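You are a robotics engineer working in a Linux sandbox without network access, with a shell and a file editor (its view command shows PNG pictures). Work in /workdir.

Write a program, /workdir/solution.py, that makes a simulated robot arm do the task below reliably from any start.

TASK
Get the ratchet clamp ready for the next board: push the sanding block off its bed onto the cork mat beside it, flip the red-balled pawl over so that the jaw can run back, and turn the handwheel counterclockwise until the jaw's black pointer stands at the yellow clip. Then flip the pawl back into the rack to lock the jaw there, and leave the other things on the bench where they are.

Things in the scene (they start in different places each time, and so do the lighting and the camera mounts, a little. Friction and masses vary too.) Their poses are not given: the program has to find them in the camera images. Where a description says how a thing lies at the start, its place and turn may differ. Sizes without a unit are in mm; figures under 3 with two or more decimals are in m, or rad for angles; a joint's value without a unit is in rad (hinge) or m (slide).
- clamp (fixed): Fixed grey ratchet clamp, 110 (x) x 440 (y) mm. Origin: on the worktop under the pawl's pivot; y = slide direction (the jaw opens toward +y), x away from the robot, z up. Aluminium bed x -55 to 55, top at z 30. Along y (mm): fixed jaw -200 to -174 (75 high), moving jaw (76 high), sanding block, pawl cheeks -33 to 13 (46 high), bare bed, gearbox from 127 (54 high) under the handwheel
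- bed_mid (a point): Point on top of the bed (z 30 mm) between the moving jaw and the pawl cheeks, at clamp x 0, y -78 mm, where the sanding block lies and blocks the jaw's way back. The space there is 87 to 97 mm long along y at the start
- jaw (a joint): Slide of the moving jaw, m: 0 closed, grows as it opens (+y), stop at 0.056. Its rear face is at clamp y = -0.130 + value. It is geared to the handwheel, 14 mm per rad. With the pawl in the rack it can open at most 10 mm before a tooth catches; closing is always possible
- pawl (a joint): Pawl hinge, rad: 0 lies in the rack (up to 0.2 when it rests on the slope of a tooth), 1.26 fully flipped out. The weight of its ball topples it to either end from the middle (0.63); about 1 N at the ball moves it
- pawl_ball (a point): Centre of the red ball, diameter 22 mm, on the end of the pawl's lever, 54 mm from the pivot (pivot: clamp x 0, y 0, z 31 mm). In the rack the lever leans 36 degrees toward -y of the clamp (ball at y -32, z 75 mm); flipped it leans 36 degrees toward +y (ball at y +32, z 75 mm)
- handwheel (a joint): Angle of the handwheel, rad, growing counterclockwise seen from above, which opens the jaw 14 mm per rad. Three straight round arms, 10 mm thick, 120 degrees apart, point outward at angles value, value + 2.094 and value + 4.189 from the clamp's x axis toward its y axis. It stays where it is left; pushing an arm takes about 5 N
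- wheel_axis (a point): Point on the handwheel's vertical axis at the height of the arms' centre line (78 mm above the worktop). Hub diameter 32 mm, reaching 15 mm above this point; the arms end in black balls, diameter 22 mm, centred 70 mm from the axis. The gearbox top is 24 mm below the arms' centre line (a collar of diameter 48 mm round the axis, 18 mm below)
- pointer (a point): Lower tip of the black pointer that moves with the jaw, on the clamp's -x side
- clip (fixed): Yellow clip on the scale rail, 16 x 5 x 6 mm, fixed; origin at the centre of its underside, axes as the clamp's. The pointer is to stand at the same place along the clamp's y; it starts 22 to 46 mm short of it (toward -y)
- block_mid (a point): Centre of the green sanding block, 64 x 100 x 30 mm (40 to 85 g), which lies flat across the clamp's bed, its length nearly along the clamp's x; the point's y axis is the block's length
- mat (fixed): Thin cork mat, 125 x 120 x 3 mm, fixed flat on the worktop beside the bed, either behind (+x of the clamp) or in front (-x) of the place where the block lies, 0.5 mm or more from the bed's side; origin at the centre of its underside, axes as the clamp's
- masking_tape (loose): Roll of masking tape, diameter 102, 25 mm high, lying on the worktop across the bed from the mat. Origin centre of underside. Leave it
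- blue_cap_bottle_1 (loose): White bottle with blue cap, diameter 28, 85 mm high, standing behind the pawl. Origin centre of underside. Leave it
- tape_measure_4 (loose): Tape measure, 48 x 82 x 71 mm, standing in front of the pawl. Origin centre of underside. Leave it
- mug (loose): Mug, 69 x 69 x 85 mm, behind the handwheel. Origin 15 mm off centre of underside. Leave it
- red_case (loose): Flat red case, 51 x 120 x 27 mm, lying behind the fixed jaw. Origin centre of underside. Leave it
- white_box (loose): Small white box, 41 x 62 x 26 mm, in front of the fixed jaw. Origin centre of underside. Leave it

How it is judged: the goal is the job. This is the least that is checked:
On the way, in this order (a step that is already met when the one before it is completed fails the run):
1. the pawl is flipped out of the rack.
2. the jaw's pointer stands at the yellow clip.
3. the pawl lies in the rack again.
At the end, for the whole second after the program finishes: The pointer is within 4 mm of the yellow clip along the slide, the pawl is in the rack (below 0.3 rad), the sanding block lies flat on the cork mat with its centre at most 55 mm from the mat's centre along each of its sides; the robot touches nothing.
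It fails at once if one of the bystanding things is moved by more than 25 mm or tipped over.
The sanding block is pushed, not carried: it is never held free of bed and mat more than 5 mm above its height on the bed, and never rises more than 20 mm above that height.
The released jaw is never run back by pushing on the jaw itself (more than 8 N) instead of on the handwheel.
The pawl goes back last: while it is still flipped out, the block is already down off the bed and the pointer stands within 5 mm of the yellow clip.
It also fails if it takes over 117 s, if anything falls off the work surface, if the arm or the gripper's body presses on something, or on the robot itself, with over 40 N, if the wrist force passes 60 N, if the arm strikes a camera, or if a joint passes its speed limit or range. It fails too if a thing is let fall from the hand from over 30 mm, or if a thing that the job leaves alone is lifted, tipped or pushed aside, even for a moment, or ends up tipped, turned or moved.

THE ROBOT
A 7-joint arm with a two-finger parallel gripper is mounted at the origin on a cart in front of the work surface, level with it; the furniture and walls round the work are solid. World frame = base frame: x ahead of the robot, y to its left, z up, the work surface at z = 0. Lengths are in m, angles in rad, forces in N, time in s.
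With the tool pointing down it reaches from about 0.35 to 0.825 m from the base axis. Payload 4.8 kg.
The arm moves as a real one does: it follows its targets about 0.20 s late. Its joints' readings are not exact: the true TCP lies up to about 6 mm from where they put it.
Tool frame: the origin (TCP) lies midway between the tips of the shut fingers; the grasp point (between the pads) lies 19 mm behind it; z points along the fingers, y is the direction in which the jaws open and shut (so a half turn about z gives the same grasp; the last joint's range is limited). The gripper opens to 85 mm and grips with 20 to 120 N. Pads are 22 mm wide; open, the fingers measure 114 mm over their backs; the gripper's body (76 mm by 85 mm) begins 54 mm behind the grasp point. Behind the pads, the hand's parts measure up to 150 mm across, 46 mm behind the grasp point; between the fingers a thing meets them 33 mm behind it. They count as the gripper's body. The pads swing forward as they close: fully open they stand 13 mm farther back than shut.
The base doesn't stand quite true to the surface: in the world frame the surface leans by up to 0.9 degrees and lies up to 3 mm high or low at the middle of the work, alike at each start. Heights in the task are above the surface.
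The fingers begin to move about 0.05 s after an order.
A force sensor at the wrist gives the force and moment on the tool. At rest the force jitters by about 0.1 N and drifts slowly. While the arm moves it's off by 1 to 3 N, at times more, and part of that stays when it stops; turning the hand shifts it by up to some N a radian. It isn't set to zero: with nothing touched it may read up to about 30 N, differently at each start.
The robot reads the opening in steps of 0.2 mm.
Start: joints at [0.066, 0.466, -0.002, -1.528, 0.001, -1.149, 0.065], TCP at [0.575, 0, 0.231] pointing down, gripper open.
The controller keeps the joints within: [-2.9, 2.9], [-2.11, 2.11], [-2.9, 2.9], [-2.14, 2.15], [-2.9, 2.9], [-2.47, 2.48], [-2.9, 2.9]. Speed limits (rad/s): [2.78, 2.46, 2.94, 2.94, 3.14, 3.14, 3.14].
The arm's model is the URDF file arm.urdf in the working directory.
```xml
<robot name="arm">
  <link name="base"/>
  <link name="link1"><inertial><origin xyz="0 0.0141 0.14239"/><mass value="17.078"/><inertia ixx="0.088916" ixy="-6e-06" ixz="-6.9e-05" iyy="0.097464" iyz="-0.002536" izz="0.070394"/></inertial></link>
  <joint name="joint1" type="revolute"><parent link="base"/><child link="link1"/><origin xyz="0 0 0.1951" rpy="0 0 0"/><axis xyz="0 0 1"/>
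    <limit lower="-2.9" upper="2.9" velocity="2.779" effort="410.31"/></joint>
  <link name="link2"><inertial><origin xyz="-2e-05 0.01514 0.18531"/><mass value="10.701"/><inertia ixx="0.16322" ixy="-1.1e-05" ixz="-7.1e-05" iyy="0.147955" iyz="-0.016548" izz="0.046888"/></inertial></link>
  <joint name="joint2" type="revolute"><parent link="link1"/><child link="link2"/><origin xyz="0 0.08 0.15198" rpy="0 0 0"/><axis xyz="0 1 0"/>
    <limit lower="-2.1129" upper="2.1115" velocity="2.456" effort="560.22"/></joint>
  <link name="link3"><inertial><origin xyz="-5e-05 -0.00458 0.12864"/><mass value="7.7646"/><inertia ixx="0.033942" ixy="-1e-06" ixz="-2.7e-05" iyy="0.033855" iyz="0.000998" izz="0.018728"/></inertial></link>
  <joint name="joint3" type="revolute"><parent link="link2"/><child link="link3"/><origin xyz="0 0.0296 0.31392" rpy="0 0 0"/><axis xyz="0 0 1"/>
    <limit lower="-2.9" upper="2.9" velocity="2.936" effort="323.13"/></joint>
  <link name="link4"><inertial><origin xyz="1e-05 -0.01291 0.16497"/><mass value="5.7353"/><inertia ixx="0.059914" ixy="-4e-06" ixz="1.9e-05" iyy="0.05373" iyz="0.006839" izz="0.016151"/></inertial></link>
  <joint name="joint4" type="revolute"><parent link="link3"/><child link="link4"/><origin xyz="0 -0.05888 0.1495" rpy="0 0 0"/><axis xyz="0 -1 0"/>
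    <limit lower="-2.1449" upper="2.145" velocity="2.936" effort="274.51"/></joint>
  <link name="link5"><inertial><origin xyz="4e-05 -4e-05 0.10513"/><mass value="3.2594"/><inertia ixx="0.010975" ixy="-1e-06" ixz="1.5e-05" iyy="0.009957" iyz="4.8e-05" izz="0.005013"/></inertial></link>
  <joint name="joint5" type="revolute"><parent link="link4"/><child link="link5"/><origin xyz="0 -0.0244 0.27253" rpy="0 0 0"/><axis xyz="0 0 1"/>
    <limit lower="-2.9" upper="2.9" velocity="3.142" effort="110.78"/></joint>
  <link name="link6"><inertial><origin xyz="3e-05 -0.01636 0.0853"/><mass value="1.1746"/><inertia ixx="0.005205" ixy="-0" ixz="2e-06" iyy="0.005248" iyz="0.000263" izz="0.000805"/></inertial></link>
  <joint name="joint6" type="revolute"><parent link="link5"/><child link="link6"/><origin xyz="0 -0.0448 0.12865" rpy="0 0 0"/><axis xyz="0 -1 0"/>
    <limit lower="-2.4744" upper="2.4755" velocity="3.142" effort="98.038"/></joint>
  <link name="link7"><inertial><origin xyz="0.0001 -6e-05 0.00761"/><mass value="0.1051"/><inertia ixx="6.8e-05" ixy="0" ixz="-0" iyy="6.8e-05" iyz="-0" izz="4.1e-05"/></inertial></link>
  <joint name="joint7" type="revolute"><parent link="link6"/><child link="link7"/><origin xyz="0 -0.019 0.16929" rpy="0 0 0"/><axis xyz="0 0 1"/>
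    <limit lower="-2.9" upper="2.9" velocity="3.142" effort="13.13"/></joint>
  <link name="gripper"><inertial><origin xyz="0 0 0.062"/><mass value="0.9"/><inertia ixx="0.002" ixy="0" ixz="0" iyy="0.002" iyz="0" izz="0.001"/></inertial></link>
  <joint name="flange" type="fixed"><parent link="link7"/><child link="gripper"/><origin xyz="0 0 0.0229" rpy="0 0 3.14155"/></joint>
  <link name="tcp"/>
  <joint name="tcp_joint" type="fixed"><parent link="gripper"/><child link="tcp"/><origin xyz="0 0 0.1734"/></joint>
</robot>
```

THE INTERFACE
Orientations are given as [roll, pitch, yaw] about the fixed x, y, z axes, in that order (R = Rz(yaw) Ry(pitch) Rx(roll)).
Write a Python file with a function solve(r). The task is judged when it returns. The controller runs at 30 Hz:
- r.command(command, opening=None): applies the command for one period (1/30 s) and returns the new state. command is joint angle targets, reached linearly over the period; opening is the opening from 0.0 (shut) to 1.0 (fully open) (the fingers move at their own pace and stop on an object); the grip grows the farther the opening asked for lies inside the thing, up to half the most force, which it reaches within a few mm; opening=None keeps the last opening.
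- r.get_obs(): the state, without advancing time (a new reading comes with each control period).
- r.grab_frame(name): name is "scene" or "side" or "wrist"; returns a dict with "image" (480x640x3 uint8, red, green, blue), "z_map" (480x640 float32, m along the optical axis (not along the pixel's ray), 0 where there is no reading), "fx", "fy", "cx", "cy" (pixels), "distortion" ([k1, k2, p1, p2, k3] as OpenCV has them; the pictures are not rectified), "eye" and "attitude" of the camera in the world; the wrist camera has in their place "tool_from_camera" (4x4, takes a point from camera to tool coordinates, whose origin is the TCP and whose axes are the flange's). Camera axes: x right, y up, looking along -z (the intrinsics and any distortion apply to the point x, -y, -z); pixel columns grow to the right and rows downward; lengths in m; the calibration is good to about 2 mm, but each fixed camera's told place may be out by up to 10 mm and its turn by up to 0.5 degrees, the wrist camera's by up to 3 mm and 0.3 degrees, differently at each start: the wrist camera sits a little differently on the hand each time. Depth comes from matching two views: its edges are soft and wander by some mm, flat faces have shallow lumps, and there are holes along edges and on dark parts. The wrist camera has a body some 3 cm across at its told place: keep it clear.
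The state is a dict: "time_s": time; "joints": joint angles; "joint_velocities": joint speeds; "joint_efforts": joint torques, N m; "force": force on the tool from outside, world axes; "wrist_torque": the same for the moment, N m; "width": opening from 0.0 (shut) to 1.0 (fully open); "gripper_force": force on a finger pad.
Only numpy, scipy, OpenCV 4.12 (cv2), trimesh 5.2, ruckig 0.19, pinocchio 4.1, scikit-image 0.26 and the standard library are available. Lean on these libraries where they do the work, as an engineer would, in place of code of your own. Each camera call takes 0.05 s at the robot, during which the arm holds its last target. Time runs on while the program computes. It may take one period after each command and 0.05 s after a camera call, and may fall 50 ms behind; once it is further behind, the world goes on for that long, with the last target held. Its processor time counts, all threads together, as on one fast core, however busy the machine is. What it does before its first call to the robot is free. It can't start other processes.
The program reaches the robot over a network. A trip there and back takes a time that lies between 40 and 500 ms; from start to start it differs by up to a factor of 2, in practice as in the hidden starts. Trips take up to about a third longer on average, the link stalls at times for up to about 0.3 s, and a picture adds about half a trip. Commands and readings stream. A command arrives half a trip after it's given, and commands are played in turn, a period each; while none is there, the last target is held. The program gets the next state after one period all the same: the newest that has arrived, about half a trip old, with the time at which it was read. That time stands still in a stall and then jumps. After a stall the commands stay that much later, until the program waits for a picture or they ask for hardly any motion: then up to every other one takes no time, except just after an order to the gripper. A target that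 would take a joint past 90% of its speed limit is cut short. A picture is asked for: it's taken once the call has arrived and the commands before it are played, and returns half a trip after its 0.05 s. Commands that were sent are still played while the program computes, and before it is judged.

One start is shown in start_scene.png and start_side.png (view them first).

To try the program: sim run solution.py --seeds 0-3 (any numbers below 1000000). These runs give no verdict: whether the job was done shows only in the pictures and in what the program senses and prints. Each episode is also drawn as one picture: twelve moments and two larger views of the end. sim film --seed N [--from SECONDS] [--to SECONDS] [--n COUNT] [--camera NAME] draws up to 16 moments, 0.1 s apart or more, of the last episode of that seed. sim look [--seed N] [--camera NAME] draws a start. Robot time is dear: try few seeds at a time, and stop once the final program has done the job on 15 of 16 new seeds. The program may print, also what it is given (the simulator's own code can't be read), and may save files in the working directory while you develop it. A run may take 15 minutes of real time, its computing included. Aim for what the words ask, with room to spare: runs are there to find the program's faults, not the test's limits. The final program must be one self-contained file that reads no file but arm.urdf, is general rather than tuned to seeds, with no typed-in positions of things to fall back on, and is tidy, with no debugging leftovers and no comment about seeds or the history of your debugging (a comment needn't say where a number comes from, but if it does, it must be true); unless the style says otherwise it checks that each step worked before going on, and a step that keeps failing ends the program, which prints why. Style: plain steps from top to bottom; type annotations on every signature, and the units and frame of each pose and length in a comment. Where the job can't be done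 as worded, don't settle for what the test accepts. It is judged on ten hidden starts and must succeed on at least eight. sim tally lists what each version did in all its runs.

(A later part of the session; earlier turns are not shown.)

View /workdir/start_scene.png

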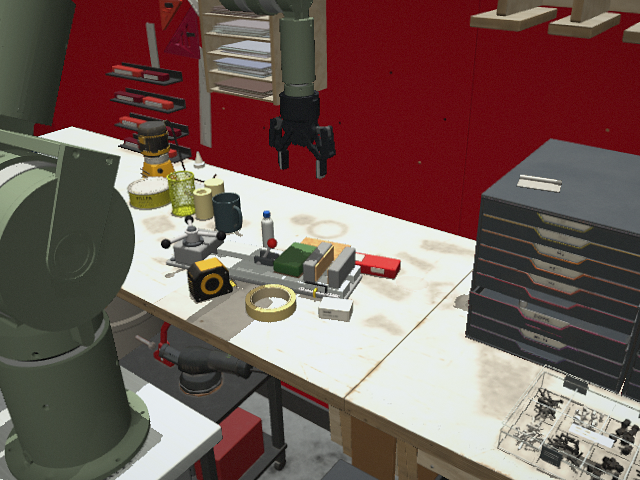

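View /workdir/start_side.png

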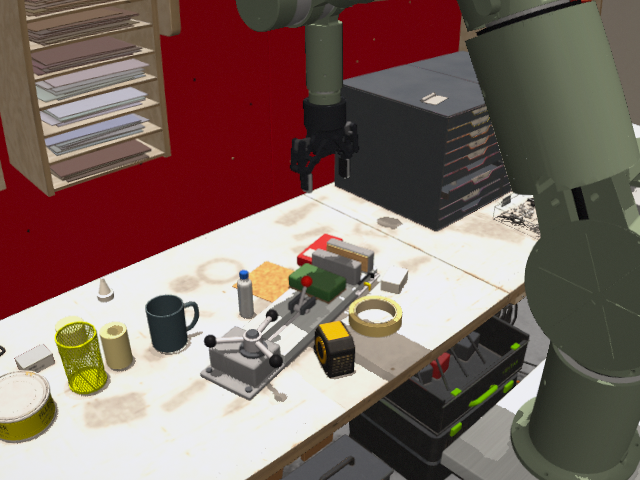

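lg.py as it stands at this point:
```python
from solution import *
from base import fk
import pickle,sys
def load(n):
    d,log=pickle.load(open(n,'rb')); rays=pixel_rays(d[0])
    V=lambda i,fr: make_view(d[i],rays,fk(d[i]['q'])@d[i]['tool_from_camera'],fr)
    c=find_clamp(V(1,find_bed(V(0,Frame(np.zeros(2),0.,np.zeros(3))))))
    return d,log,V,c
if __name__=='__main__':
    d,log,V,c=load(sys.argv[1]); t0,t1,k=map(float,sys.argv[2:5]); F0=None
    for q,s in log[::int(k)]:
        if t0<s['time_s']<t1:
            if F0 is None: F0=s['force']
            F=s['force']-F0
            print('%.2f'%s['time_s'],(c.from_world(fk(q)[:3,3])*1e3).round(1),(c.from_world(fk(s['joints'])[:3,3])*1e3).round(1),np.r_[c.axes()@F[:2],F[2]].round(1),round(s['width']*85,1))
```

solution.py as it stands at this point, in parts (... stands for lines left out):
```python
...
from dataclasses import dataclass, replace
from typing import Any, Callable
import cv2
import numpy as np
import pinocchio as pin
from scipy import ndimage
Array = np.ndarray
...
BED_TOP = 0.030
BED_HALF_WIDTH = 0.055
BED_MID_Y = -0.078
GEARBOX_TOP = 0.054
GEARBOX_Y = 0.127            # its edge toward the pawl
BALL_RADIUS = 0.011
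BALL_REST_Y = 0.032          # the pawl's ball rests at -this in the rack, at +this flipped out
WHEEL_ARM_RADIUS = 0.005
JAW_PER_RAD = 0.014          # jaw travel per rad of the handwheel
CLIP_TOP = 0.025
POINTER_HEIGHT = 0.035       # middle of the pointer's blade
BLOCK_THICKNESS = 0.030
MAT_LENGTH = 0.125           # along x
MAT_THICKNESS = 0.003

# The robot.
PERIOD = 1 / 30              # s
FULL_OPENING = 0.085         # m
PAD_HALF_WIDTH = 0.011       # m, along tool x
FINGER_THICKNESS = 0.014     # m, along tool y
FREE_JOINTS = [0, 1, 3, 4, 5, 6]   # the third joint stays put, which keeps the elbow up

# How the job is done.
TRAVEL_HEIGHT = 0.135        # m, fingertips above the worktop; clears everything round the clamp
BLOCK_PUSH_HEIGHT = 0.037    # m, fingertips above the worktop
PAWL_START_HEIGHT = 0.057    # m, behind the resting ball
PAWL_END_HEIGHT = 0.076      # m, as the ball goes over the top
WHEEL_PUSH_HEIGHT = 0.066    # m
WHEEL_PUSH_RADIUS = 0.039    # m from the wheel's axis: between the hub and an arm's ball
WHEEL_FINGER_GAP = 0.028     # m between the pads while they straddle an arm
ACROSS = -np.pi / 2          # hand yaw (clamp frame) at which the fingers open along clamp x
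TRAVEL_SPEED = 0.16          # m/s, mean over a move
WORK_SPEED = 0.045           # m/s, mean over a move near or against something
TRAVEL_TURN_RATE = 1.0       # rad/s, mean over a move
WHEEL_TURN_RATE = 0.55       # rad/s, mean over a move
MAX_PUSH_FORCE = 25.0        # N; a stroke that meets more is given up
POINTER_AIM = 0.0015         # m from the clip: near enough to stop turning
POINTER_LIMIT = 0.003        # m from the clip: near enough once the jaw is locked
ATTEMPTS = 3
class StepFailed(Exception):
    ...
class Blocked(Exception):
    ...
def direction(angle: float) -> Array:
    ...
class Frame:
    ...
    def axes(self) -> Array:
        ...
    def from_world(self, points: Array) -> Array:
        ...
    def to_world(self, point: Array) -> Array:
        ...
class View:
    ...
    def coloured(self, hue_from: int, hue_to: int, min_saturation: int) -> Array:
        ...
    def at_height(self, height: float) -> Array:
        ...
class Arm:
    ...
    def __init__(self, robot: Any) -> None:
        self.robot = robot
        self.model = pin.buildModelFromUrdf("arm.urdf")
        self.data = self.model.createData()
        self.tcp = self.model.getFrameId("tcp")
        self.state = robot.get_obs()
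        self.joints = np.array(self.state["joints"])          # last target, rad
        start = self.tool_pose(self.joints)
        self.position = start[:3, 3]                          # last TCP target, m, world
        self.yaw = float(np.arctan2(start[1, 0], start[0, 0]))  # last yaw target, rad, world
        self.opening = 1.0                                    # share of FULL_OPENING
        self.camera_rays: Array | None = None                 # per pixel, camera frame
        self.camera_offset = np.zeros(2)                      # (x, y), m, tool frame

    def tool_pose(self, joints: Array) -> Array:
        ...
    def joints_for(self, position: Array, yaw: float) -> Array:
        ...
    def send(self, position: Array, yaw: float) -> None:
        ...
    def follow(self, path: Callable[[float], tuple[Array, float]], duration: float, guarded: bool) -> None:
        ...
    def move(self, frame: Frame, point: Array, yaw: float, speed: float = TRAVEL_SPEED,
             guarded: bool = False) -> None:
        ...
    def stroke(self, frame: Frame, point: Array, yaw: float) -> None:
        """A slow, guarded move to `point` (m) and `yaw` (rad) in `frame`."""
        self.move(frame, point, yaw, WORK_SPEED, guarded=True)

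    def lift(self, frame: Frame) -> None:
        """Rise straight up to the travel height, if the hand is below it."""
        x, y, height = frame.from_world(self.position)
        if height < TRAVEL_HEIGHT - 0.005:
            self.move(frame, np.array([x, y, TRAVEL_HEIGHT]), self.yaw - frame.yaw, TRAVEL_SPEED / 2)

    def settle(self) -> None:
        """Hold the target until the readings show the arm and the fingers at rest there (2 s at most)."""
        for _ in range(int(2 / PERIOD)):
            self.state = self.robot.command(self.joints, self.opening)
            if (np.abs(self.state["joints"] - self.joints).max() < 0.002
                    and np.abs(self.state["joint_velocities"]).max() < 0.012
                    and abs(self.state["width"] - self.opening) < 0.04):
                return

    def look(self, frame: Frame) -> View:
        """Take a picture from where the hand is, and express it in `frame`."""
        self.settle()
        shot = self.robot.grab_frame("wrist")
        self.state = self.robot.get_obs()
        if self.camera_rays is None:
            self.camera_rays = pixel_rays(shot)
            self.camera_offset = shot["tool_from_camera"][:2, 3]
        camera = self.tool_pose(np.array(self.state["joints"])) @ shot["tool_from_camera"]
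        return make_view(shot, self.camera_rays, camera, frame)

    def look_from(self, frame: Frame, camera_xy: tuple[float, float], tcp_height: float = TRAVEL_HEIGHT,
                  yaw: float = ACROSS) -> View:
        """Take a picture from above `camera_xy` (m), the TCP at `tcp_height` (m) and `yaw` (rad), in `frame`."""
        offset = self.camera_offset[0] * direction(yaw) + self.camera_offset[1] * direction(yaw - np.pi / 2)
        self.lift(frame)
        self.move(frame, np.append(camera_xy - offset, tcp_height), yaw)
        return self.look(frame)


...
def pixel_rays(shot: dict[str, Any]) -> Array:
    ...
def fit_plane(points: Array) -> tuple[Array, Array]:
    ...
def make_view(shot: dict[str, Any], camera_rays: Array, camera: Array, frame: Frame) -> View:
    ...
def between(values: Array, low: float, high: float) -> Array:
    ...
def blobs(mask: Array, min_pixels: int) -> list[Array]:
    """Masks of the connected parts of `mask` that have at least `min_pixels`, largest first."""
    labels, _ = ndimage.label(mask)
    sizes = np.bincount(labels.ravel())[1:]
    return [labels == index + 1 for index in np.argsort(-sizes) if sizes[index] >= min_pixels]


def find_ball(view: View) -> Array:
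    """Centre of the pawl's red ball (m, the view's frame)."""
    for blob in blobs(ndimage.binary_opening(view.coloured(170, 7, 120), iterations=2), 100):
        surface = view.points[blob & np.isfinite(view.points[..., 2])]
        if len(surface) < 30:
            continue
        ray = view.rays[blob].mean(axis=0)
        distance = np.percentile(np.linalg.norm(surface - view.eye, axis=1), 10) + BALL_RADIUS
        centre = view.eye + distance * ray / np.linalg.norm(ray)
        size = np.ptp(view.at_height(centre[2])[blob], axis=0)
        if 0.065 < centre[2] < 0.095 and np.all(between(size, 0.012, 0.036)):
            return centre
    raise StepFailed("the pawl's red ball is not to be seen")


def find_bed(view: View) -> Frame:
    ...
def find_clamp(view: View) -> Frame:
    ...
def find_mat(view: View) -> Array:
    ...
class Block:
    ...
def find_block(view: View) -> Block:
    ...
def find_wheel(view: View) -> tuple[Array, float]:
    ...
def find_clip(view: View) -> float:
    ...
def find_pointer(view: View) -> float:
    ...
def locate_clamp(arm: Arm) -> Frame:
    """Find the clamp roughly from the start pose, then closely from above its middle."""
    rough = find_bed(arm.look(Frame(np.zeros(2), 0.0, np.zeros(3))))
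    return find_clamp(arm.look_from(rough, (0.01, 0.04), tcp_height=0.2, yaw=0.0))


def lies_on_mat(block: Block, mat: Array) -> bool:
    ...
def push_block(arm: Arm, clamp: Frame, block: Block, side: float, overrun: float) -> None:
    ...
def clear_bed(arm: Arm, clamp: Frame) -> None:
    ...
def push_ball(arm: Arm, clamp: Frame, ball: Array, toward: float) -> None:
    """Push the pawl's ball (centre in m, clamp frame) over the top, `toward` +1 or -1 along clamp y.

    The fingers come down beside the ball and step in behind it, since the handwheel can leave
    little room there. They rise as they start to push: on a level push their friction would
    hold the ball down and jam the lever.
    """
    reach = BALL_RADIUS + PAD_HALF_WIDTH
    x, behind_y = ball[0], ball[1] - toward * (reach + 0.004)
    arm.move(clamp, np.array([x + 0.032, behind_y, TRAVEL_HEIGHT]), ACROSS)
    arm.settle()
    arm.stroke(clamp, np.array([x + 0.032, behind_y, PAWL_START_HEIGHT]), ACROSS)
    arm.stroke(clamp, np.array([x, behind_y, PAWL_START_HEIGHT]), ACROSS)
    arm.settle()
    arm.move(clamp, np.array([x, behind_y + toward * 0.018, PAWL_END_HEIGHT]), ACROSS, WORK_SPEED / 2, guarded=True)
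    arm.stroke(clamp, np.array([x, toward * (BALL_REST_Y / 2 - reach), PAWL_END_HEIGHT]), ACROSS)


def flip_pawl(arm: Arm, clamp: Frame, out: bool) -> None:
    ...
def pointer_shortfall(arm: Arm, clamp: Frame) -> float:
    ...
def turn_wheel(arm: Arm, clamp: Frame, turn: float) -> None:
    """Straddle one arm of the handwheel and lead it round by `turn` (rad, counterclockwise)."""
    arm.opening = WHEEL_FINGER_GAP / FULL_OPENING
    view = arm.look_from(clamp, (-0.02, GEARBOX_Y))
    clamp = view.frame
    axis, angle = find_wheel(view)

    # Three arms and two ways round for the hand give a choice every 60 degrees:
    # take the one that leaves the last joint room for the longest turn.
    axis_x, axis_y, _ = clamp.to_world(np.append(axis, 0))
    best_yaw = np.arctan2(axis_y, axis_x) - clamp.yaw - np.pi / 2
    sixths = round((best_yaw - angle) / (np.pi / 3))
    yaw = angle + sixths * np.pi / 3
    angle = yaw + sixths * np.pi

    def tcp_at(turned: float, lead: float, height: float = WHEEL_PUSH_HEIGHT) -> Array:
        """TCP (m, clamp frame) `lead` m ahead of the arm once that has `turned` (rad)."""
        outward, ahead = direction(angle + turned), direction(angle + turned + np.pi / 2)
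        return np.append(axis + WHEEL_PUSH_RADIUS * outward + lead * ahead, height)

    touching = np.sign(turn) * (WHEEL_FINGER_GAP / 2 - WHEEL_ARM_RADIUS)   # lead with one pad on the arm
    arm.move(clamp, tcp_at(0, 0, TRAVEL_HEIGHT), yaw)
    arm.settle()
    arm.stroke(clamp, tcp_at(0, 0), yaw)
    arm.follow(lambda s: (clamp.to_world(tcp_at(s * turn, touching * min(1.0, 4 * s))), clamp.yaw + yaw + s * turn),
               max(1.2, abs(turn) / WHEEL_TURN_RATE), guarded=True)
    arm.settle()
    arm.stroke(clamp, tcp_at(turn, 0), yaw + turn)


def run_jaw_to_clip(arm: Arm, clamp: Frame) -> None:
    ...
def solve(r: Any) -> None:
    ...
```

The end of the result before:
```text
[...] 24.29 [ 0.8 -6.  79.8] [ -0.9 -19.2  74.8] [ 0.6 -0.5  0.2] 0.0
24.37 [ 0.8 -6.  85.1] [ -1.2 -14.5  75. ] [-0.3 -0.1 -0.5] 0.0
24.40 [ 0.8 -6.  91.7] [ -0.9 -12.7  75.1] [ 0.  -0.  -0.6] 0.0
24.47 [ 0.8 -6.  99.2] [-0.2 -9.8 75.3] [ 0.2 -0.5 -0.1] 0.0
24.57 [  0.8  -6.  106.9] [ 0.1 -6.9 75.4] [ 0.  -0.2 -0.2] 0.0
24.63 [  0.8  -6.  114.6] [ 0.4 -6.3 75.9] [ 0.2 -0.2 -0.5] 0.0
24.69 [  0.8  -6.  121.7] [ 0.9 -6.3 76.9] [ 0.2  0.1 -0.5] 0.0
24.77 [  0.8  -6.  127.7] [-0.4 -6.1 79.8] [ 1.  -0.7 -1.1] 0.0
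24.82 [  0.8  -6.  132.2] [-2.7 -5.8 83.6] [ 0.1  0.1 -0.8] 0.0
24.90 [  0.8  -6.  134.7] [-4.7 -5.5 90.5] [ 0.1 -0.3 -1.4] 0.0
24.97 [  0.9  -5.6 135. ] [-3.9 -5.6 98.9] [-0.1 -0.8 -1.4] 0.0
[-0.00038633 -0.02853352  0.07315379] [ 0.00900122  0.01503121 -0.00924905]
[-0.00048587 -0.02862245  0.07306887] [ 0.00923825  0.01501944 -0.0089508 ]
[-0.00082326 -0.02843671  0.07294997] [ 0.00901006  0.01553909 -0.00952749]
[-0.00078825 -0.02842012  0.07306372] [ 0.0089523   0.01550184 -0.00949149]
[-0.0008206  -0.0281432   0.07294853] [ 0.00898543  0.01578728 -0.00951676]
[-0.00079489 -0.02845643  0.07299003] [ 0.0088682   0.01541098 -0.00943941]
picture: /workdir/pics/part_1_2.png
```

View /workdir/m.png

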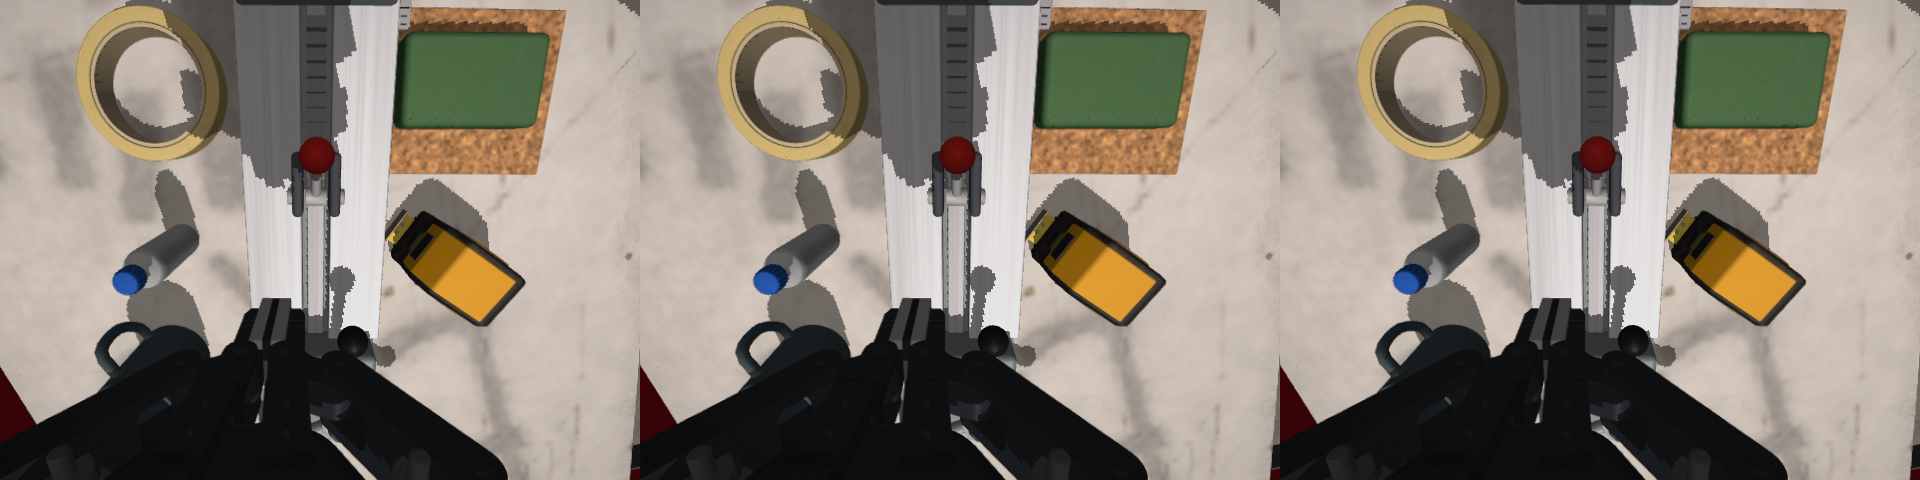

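```bash
cd /workdir; python - <<'E'
from lg import *
import glob
ims=[]
for n in sorted(glob.glob('data/r_*')):
    d,log,V,c=load(n); rays=pixel_rays(d[0]); print(n,d[0]['tool_from_camera'][:3,3], d[0]['tool_from_camera'][:3,2])
    for i in (2,3,4):
        f=d[i]; T=f['tool_from_camera']; z=np.where(f['z_map']>0,f['z_map'],np.nan)
        P=(rays*z[...,None])@T[:3,:3].T+T[:3,3]
        m=between(P[...,2],-.025,-.005)&(abs(P[...,1])<.025)&between(P[...,0],0,.022)
        p=P[m]*1e3; xf=np.median(p[:,0])
        R=rays@T[:3,:3].T; Q=T[:3,3]+R*((xf/1e3-T[0,3])/R[...,0])[...,None]
        m2=(abs(P[...,0]*1e3-xf)<2.5)&between(P[...,2],-.012,.01)&(abs(P[...,1])<.025)
        print(i,len(p),'x',np.percentile(p[:,0],[10,50,90]).round(1),'y',np.percentile(p[:,1],[2,98]).round(1),np.percentile(Q[m2,1]*1e3,[2,98]).round(1),'z',np.percentile(Q[m2,2]*1e3,[98]).round(1))
    hc=cv2.applyColorMap(np.clip(np.nan_to_num(P[...,0])/.03*255,0,255).astype('u1'),cv2.COLORMAP_TURBO)
    ims.append(np.vstack([cv2.resize(x[280:380,220:330],None,fx=5,fy=5,interpolation=0) for x in (np.clip(f['image'][...,::-1]*2.,0,255).astype('u1'),hc)]))
    print('ball',[ (find_ball(V(i,c))*1e3).round(1) for i in (0,1,2,3,4)])
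cv2.imwrite('m.png',np.hstack(ims))
E
```

View /workdir/m.png

```text
data/r_314.552.pkl [ 0.07993502  0.02088005 -0.14219612] [ 3.14929456e-01  3.05825138e-04 -9.49115032e-01]
2 1171 x [4.  7.9 8.6] y [-9.4 15.7] [-2.9  9.7] z [-4.9]
3 1119 x [4.1 7.9 8.6] y [-9.4 15.9] [-2.9  9.9] z [-5.]
4 1152 x [4.  7.7 8.6] y [-9.4 15.8] [-2.9  9.7] z [-4.6]
ball [array([  1. , -34.1,  73.9]), array([ -0.1, -33.4,  73.6]), array([ -0.2, -29.2,  73.6]), array([ -0.7, -29.2,  73.8]), array([ -0.8, -29.1,  73.7])]
data/r_60517.pkl [ 0.07993467  0.02087857 -0.14218899] [ 3.14929456e-01  3.05825138e-04 -9.49115032e-01]
2 1153 x [4.2 8.1 9. ] y [-12.2  12.7] [-5.7  7. ] z [-3.4]
3 1260 x [4.2 8.1 9. ] y [-12.6  13. ] [-5.7  7. ] z [-4.4]
4 1227 x [4.3 8.1 9. ] y [-12.2  13.1] [-5.7  7.2] z [-3.4]
ball [array([ -0.5, -29. ,  77.2]), array([ -0.3, -28.8,  76.9]), array([  1.1, -27.3,  77.3]), array([  0.3, -27.3,  77.3]), array([  0.8, -27.2,  77. ])]
data/r_86025.pkl [ 0.07994175  0.02088117 -0.14218234] [ 3.14929456e-01  3.05825138e-04 -9.49115032e-01]
2 1202 x [3.5 7.2 8. ] y [-9.5 15.4] [-3.6  9.4] z [-3.5]
3 1214 x [3.4 7.  8. ] y [-10.3  15.7] [-3.8  9.4] z [-3.3]
4 1170 x [3.4 7.3 8. ] y [-10.2  15.4] [-3.5  9.5] z [-3.7]
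ball [array([  0.5, -34.7,  73.1]), array([ -0.7, -34.1,  72.8]), array([ -0.4, -28.5,  73.2]), array([ -0.5, -28.6,  73.1]), array([ -0.8, -28.4,  72.9])]
```

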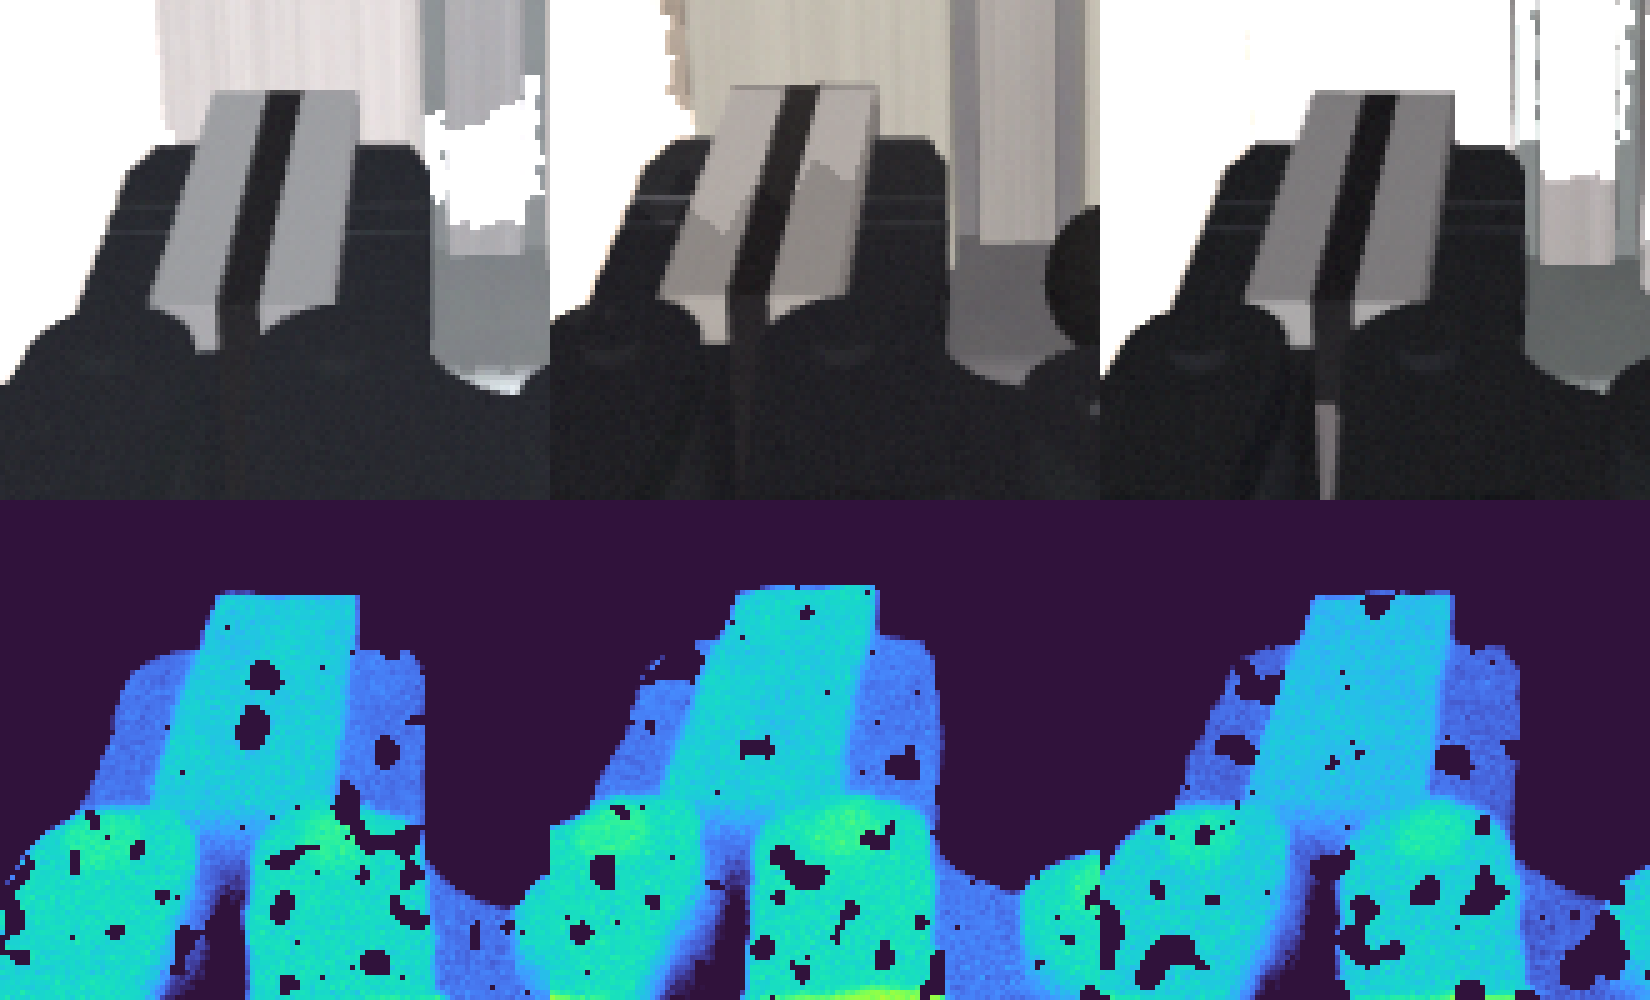

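```bash
cd /workdir; python - <<'E'
s=open('solution.py').read()
def rep(a,b):
    global s
    assert s.count(a)==1,a
    s=s.replace(a,b)
rep('''        self.camera_rays: Array | None = None                 # per pixel, camera frame
        self.camera_offset = np.zeros(2)                      # (x, y), m, tool frame
''','''        shot = robot.grab_frame("wrist")
        self.camera_rays = pixel_rays(shot)
        self.camera_mount = np.array(shot["tool_from_camera"])  # 4x4, m, camera -> tool
''')
rep('''        if self.camera_rays is None:
            self.camera_rays = pixel_rays(shot)
            self.camera_offset = shot["tool_from_camera"][:2, 3]
        camera = self.tool_pose(np.array(self.state["joints"])) @ shot["tool_from_camera"]
''','''        camera = self.tool_pose(np.array(self.state["joints"])) @ self.camera_mount
''')
rep('''        offset = self.camera_offset[0] * direction(yaw) + self.camera_offset[1] * direction(yaw - np.pi / 2)
''','''        offset = self.camera_mount[0, 3] * direction(yaw) + self.camera_mount[1, 3] * direction(yaw - np.pi / 2)
''')
rep('''    def look(self, frame''','''    def calibrate_camera(self) -> None:
        """Shut the fingers and shift the camera's mount until their tips are seen at the TCP."""
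        self.opening = 0.0
        self.settle()
        shot = self.robot.grab_frame("wrist")
        self.camera_mount[:3, 3] -= find_fingertips(shot, self.camera_rays, self.camera_mount)

    def look(self, frame''')
rep('''def settle(self) -> None:
        """Hold the target until the readings show the arm and the fingers at rest there (2 s at most)."""''','''def settle(self, tolerance: float = 0.002) -> None:
        """Hold the target until the fingers are there and the joints rest within `tolerance` (rad); 2 s at most."""''')
rep(".max() < 0.002\n",".max() < tolerance\n")
rep('''def find_ball(''','''def find_fingertips(shot: dict[str, Any], camera_rays: Array, mount: Array) -> Array:
    """Where a camera at `mount` (4x4, camera -> tool) sees the tips of the shut fingers (m, tool frame)."""
    eye, rays = mount[:3, 3], camera_rays @ mount[:3, :3].T
    x, y, z = np.moveaxis(eye + rays * shot["z_map"][..., None], -1, 0)
    fingers = between(x, 0.0, 0.022) & (np.abs(y) < 0.02) & between(z, -0.024, 0.012)
    if fingers.sum() < 400:
        raise StepFailed("the fingertips are not to be seen")
    side_x = np.percentile(x[fingers], 70)   # the pads' sides stand out toward the camera
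    pad_rays = rays[blobs(fingers & (np.abs(x - side_x) < 0.002), 1)[0]]
    pads = eye + pad_rays * (side_x - eye[0]) / pad_rays[:, :1]
    return np.array([side_x - PAD_HALF_WIDTH, np.percentile(pads[:, 1], [5, 95]).mean(),
                     np.percentile(pads[:, 2], 99)])


def find_ball(''')
rep('''    return find_clamp(arm.look_from(rough, (0.01, 0.04), tcp_height=0.2, yaw=0.0))
''','''    arm.calibrate_camera()
    return find_clamp(arm.look_from(rough, (0.01, 0.04), tcp_height=0.2, yaw=0.0))
''')
rep("PAWL_START_HEIGHT = 0.057","PAWL_START_HEIGHT = 0.052")
rep("PAWL_END_HEIGHT = 0.076 ","PAWL_END_HEIGHT = 0.075 ")
rep("(reach + 0.004)","(reach + 0.006)")
s=s.replace("x + 0.032","x + 0.028")
rep("toward * 0.018","toward * 0.017")
rep('''    touching = np.sign(turn) * (WHEEL_FINGER_GAP / 2 - WHEEL_ARM_RADIUS)   # lead with one pad on the arm
''','''    touching = np.sign(turn) * (WHEEL_FINGER_GAP / 2 - WHEEL_ARM_RADIUS + ARM_GIVE)   # one pad pushes
''')
rep('''guarded=True)
    arm.settle()
    arm.stroke(clamp, tcp_at(turn''','''guarded=True)
    arm.settle(tolerance=0.02)
    arm.stroke(clamp, tcp_at(turn''')
rep('''FREE_JOINTS =''','''ARM_GIVE = 0.003             # m that the hand stays behind its target while it pushes the handwheel
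FREE_JOINTS =''')
open('solution.py','w').write(s)
E
cp solution.py touch.py; cat >> touch.py <<'E'
def solve(r):
    arm=Arm(r); m0=arm.camera_mount.copy(); c=locate_clamp(arm); print('shift',(m0-arm.camera_mount)[:3,3]*1e3)
    v=arm.look_from(c,(0,-0.04)); print('ball',find_ball(v)*1e3); c=v.frame
    arm.move(c,np.array([.03,.055,.135]),ACROSS); arm.move(c,np.array([.03,.055,.04]),ACROSS,.06); arm.settle(); F0=arm.state['force']
    for i in range(150):
        arm.send(c.to_world(np.array([.03,.055,.04-i*.004/30])),arm.yaw)
        if arm.state['force'][2]-F0[2]>2.5: break
    print('touch z',c.from_world(arm.tool_pose(arm.state['joints'])[:3,3])*1e3,i); arm.lift(c)
E
sim run touch.py --seeds 2-4
python - <<'E'
from lg import *
import glob
ims=[]
d,log,V,c=load('data/r_60517.pkl')
for i in (6,8,10,13):
    view=V(i,c)
    x, y = np.moveaxis(view.at_height(POINTER_HEIGHT), -1, 0)
    b = view.hsv[..., 2].astype(float)
    region = between(x, -0.075, -0.045) & between(y, -0.2, -0.112)
    not_low = ~(view.points[..., 2] < BED_TOP)
    m=region & not_low & (b < 0.7 * np.percentile(b[region], 70))
    im=d[i]['image'][...,::-1].copy(); im2=im.copy(); im2[region]//=2; im2[m]=(0,0,255); im2[np.isnan(view.points[...,2])&m]=(255,0,0)
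    ims.append(np.vstack([cv2.resize(x[60:200,270:350],None,fx=5,fy=5,interpolation=0) for x in (im,im2)]))
cv2.imwrite('m.png',np.hstack(ims))
E
```

View /workdir/m.png

```text
seed 2: ran (14.4 s, 0.2 s of it while the program computed)
  peaks (forces smoothed over 0.04 s; joint_speed as a share of its limit): {'wrist_N': 39.62, 'joint_speed': 0.42}
  printed:
    shift [-3.33158592  2.96439306 -4.46683128]
    ball [ -0.8110871  -34.6872681   72.74964018]
    touch z [29.97578632 55.22880194 33.75133618] 62
seed 3: ran (14.26 s, 0.17 s of it while the program computed)
  peaks (forces smoothed over 0.04 s; joint_speed as a share of its limit): {'wrist_N': 40.49, 'joint_speed': 0.44}
  printed:
    shift [-0.77708207  2.56299959 -6.44157912]
    ball [ -0.5047864  -27.29939452  77.31692751]
    touch z [30.12113062 55.56557464 33.32834659] 63
seed 4: ran (15.34 s, 0.22 s of it while the program computed)
  peaks (forces smoothed over 0.04 s; joint_speed as a share of its limit): {'wrist_N': 43.68, 'joint_speed': 0.43}
  printed:
    shift [-0.89529026  2.38702316 -3.1955235 ]
    ball [ -0.31474994 -28.84110361  77.36188053]
    touch z [29.59728414 55.50840142 34.76583436] 55
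seed 2 drawn, picture: /workdir/pics/film_10_2.png
seed 3 drawn, picture: /workdir/pics/film_10_3.png
seed 4 drawn, picture: /workdir/pics/film_10_4.png
3 run
```

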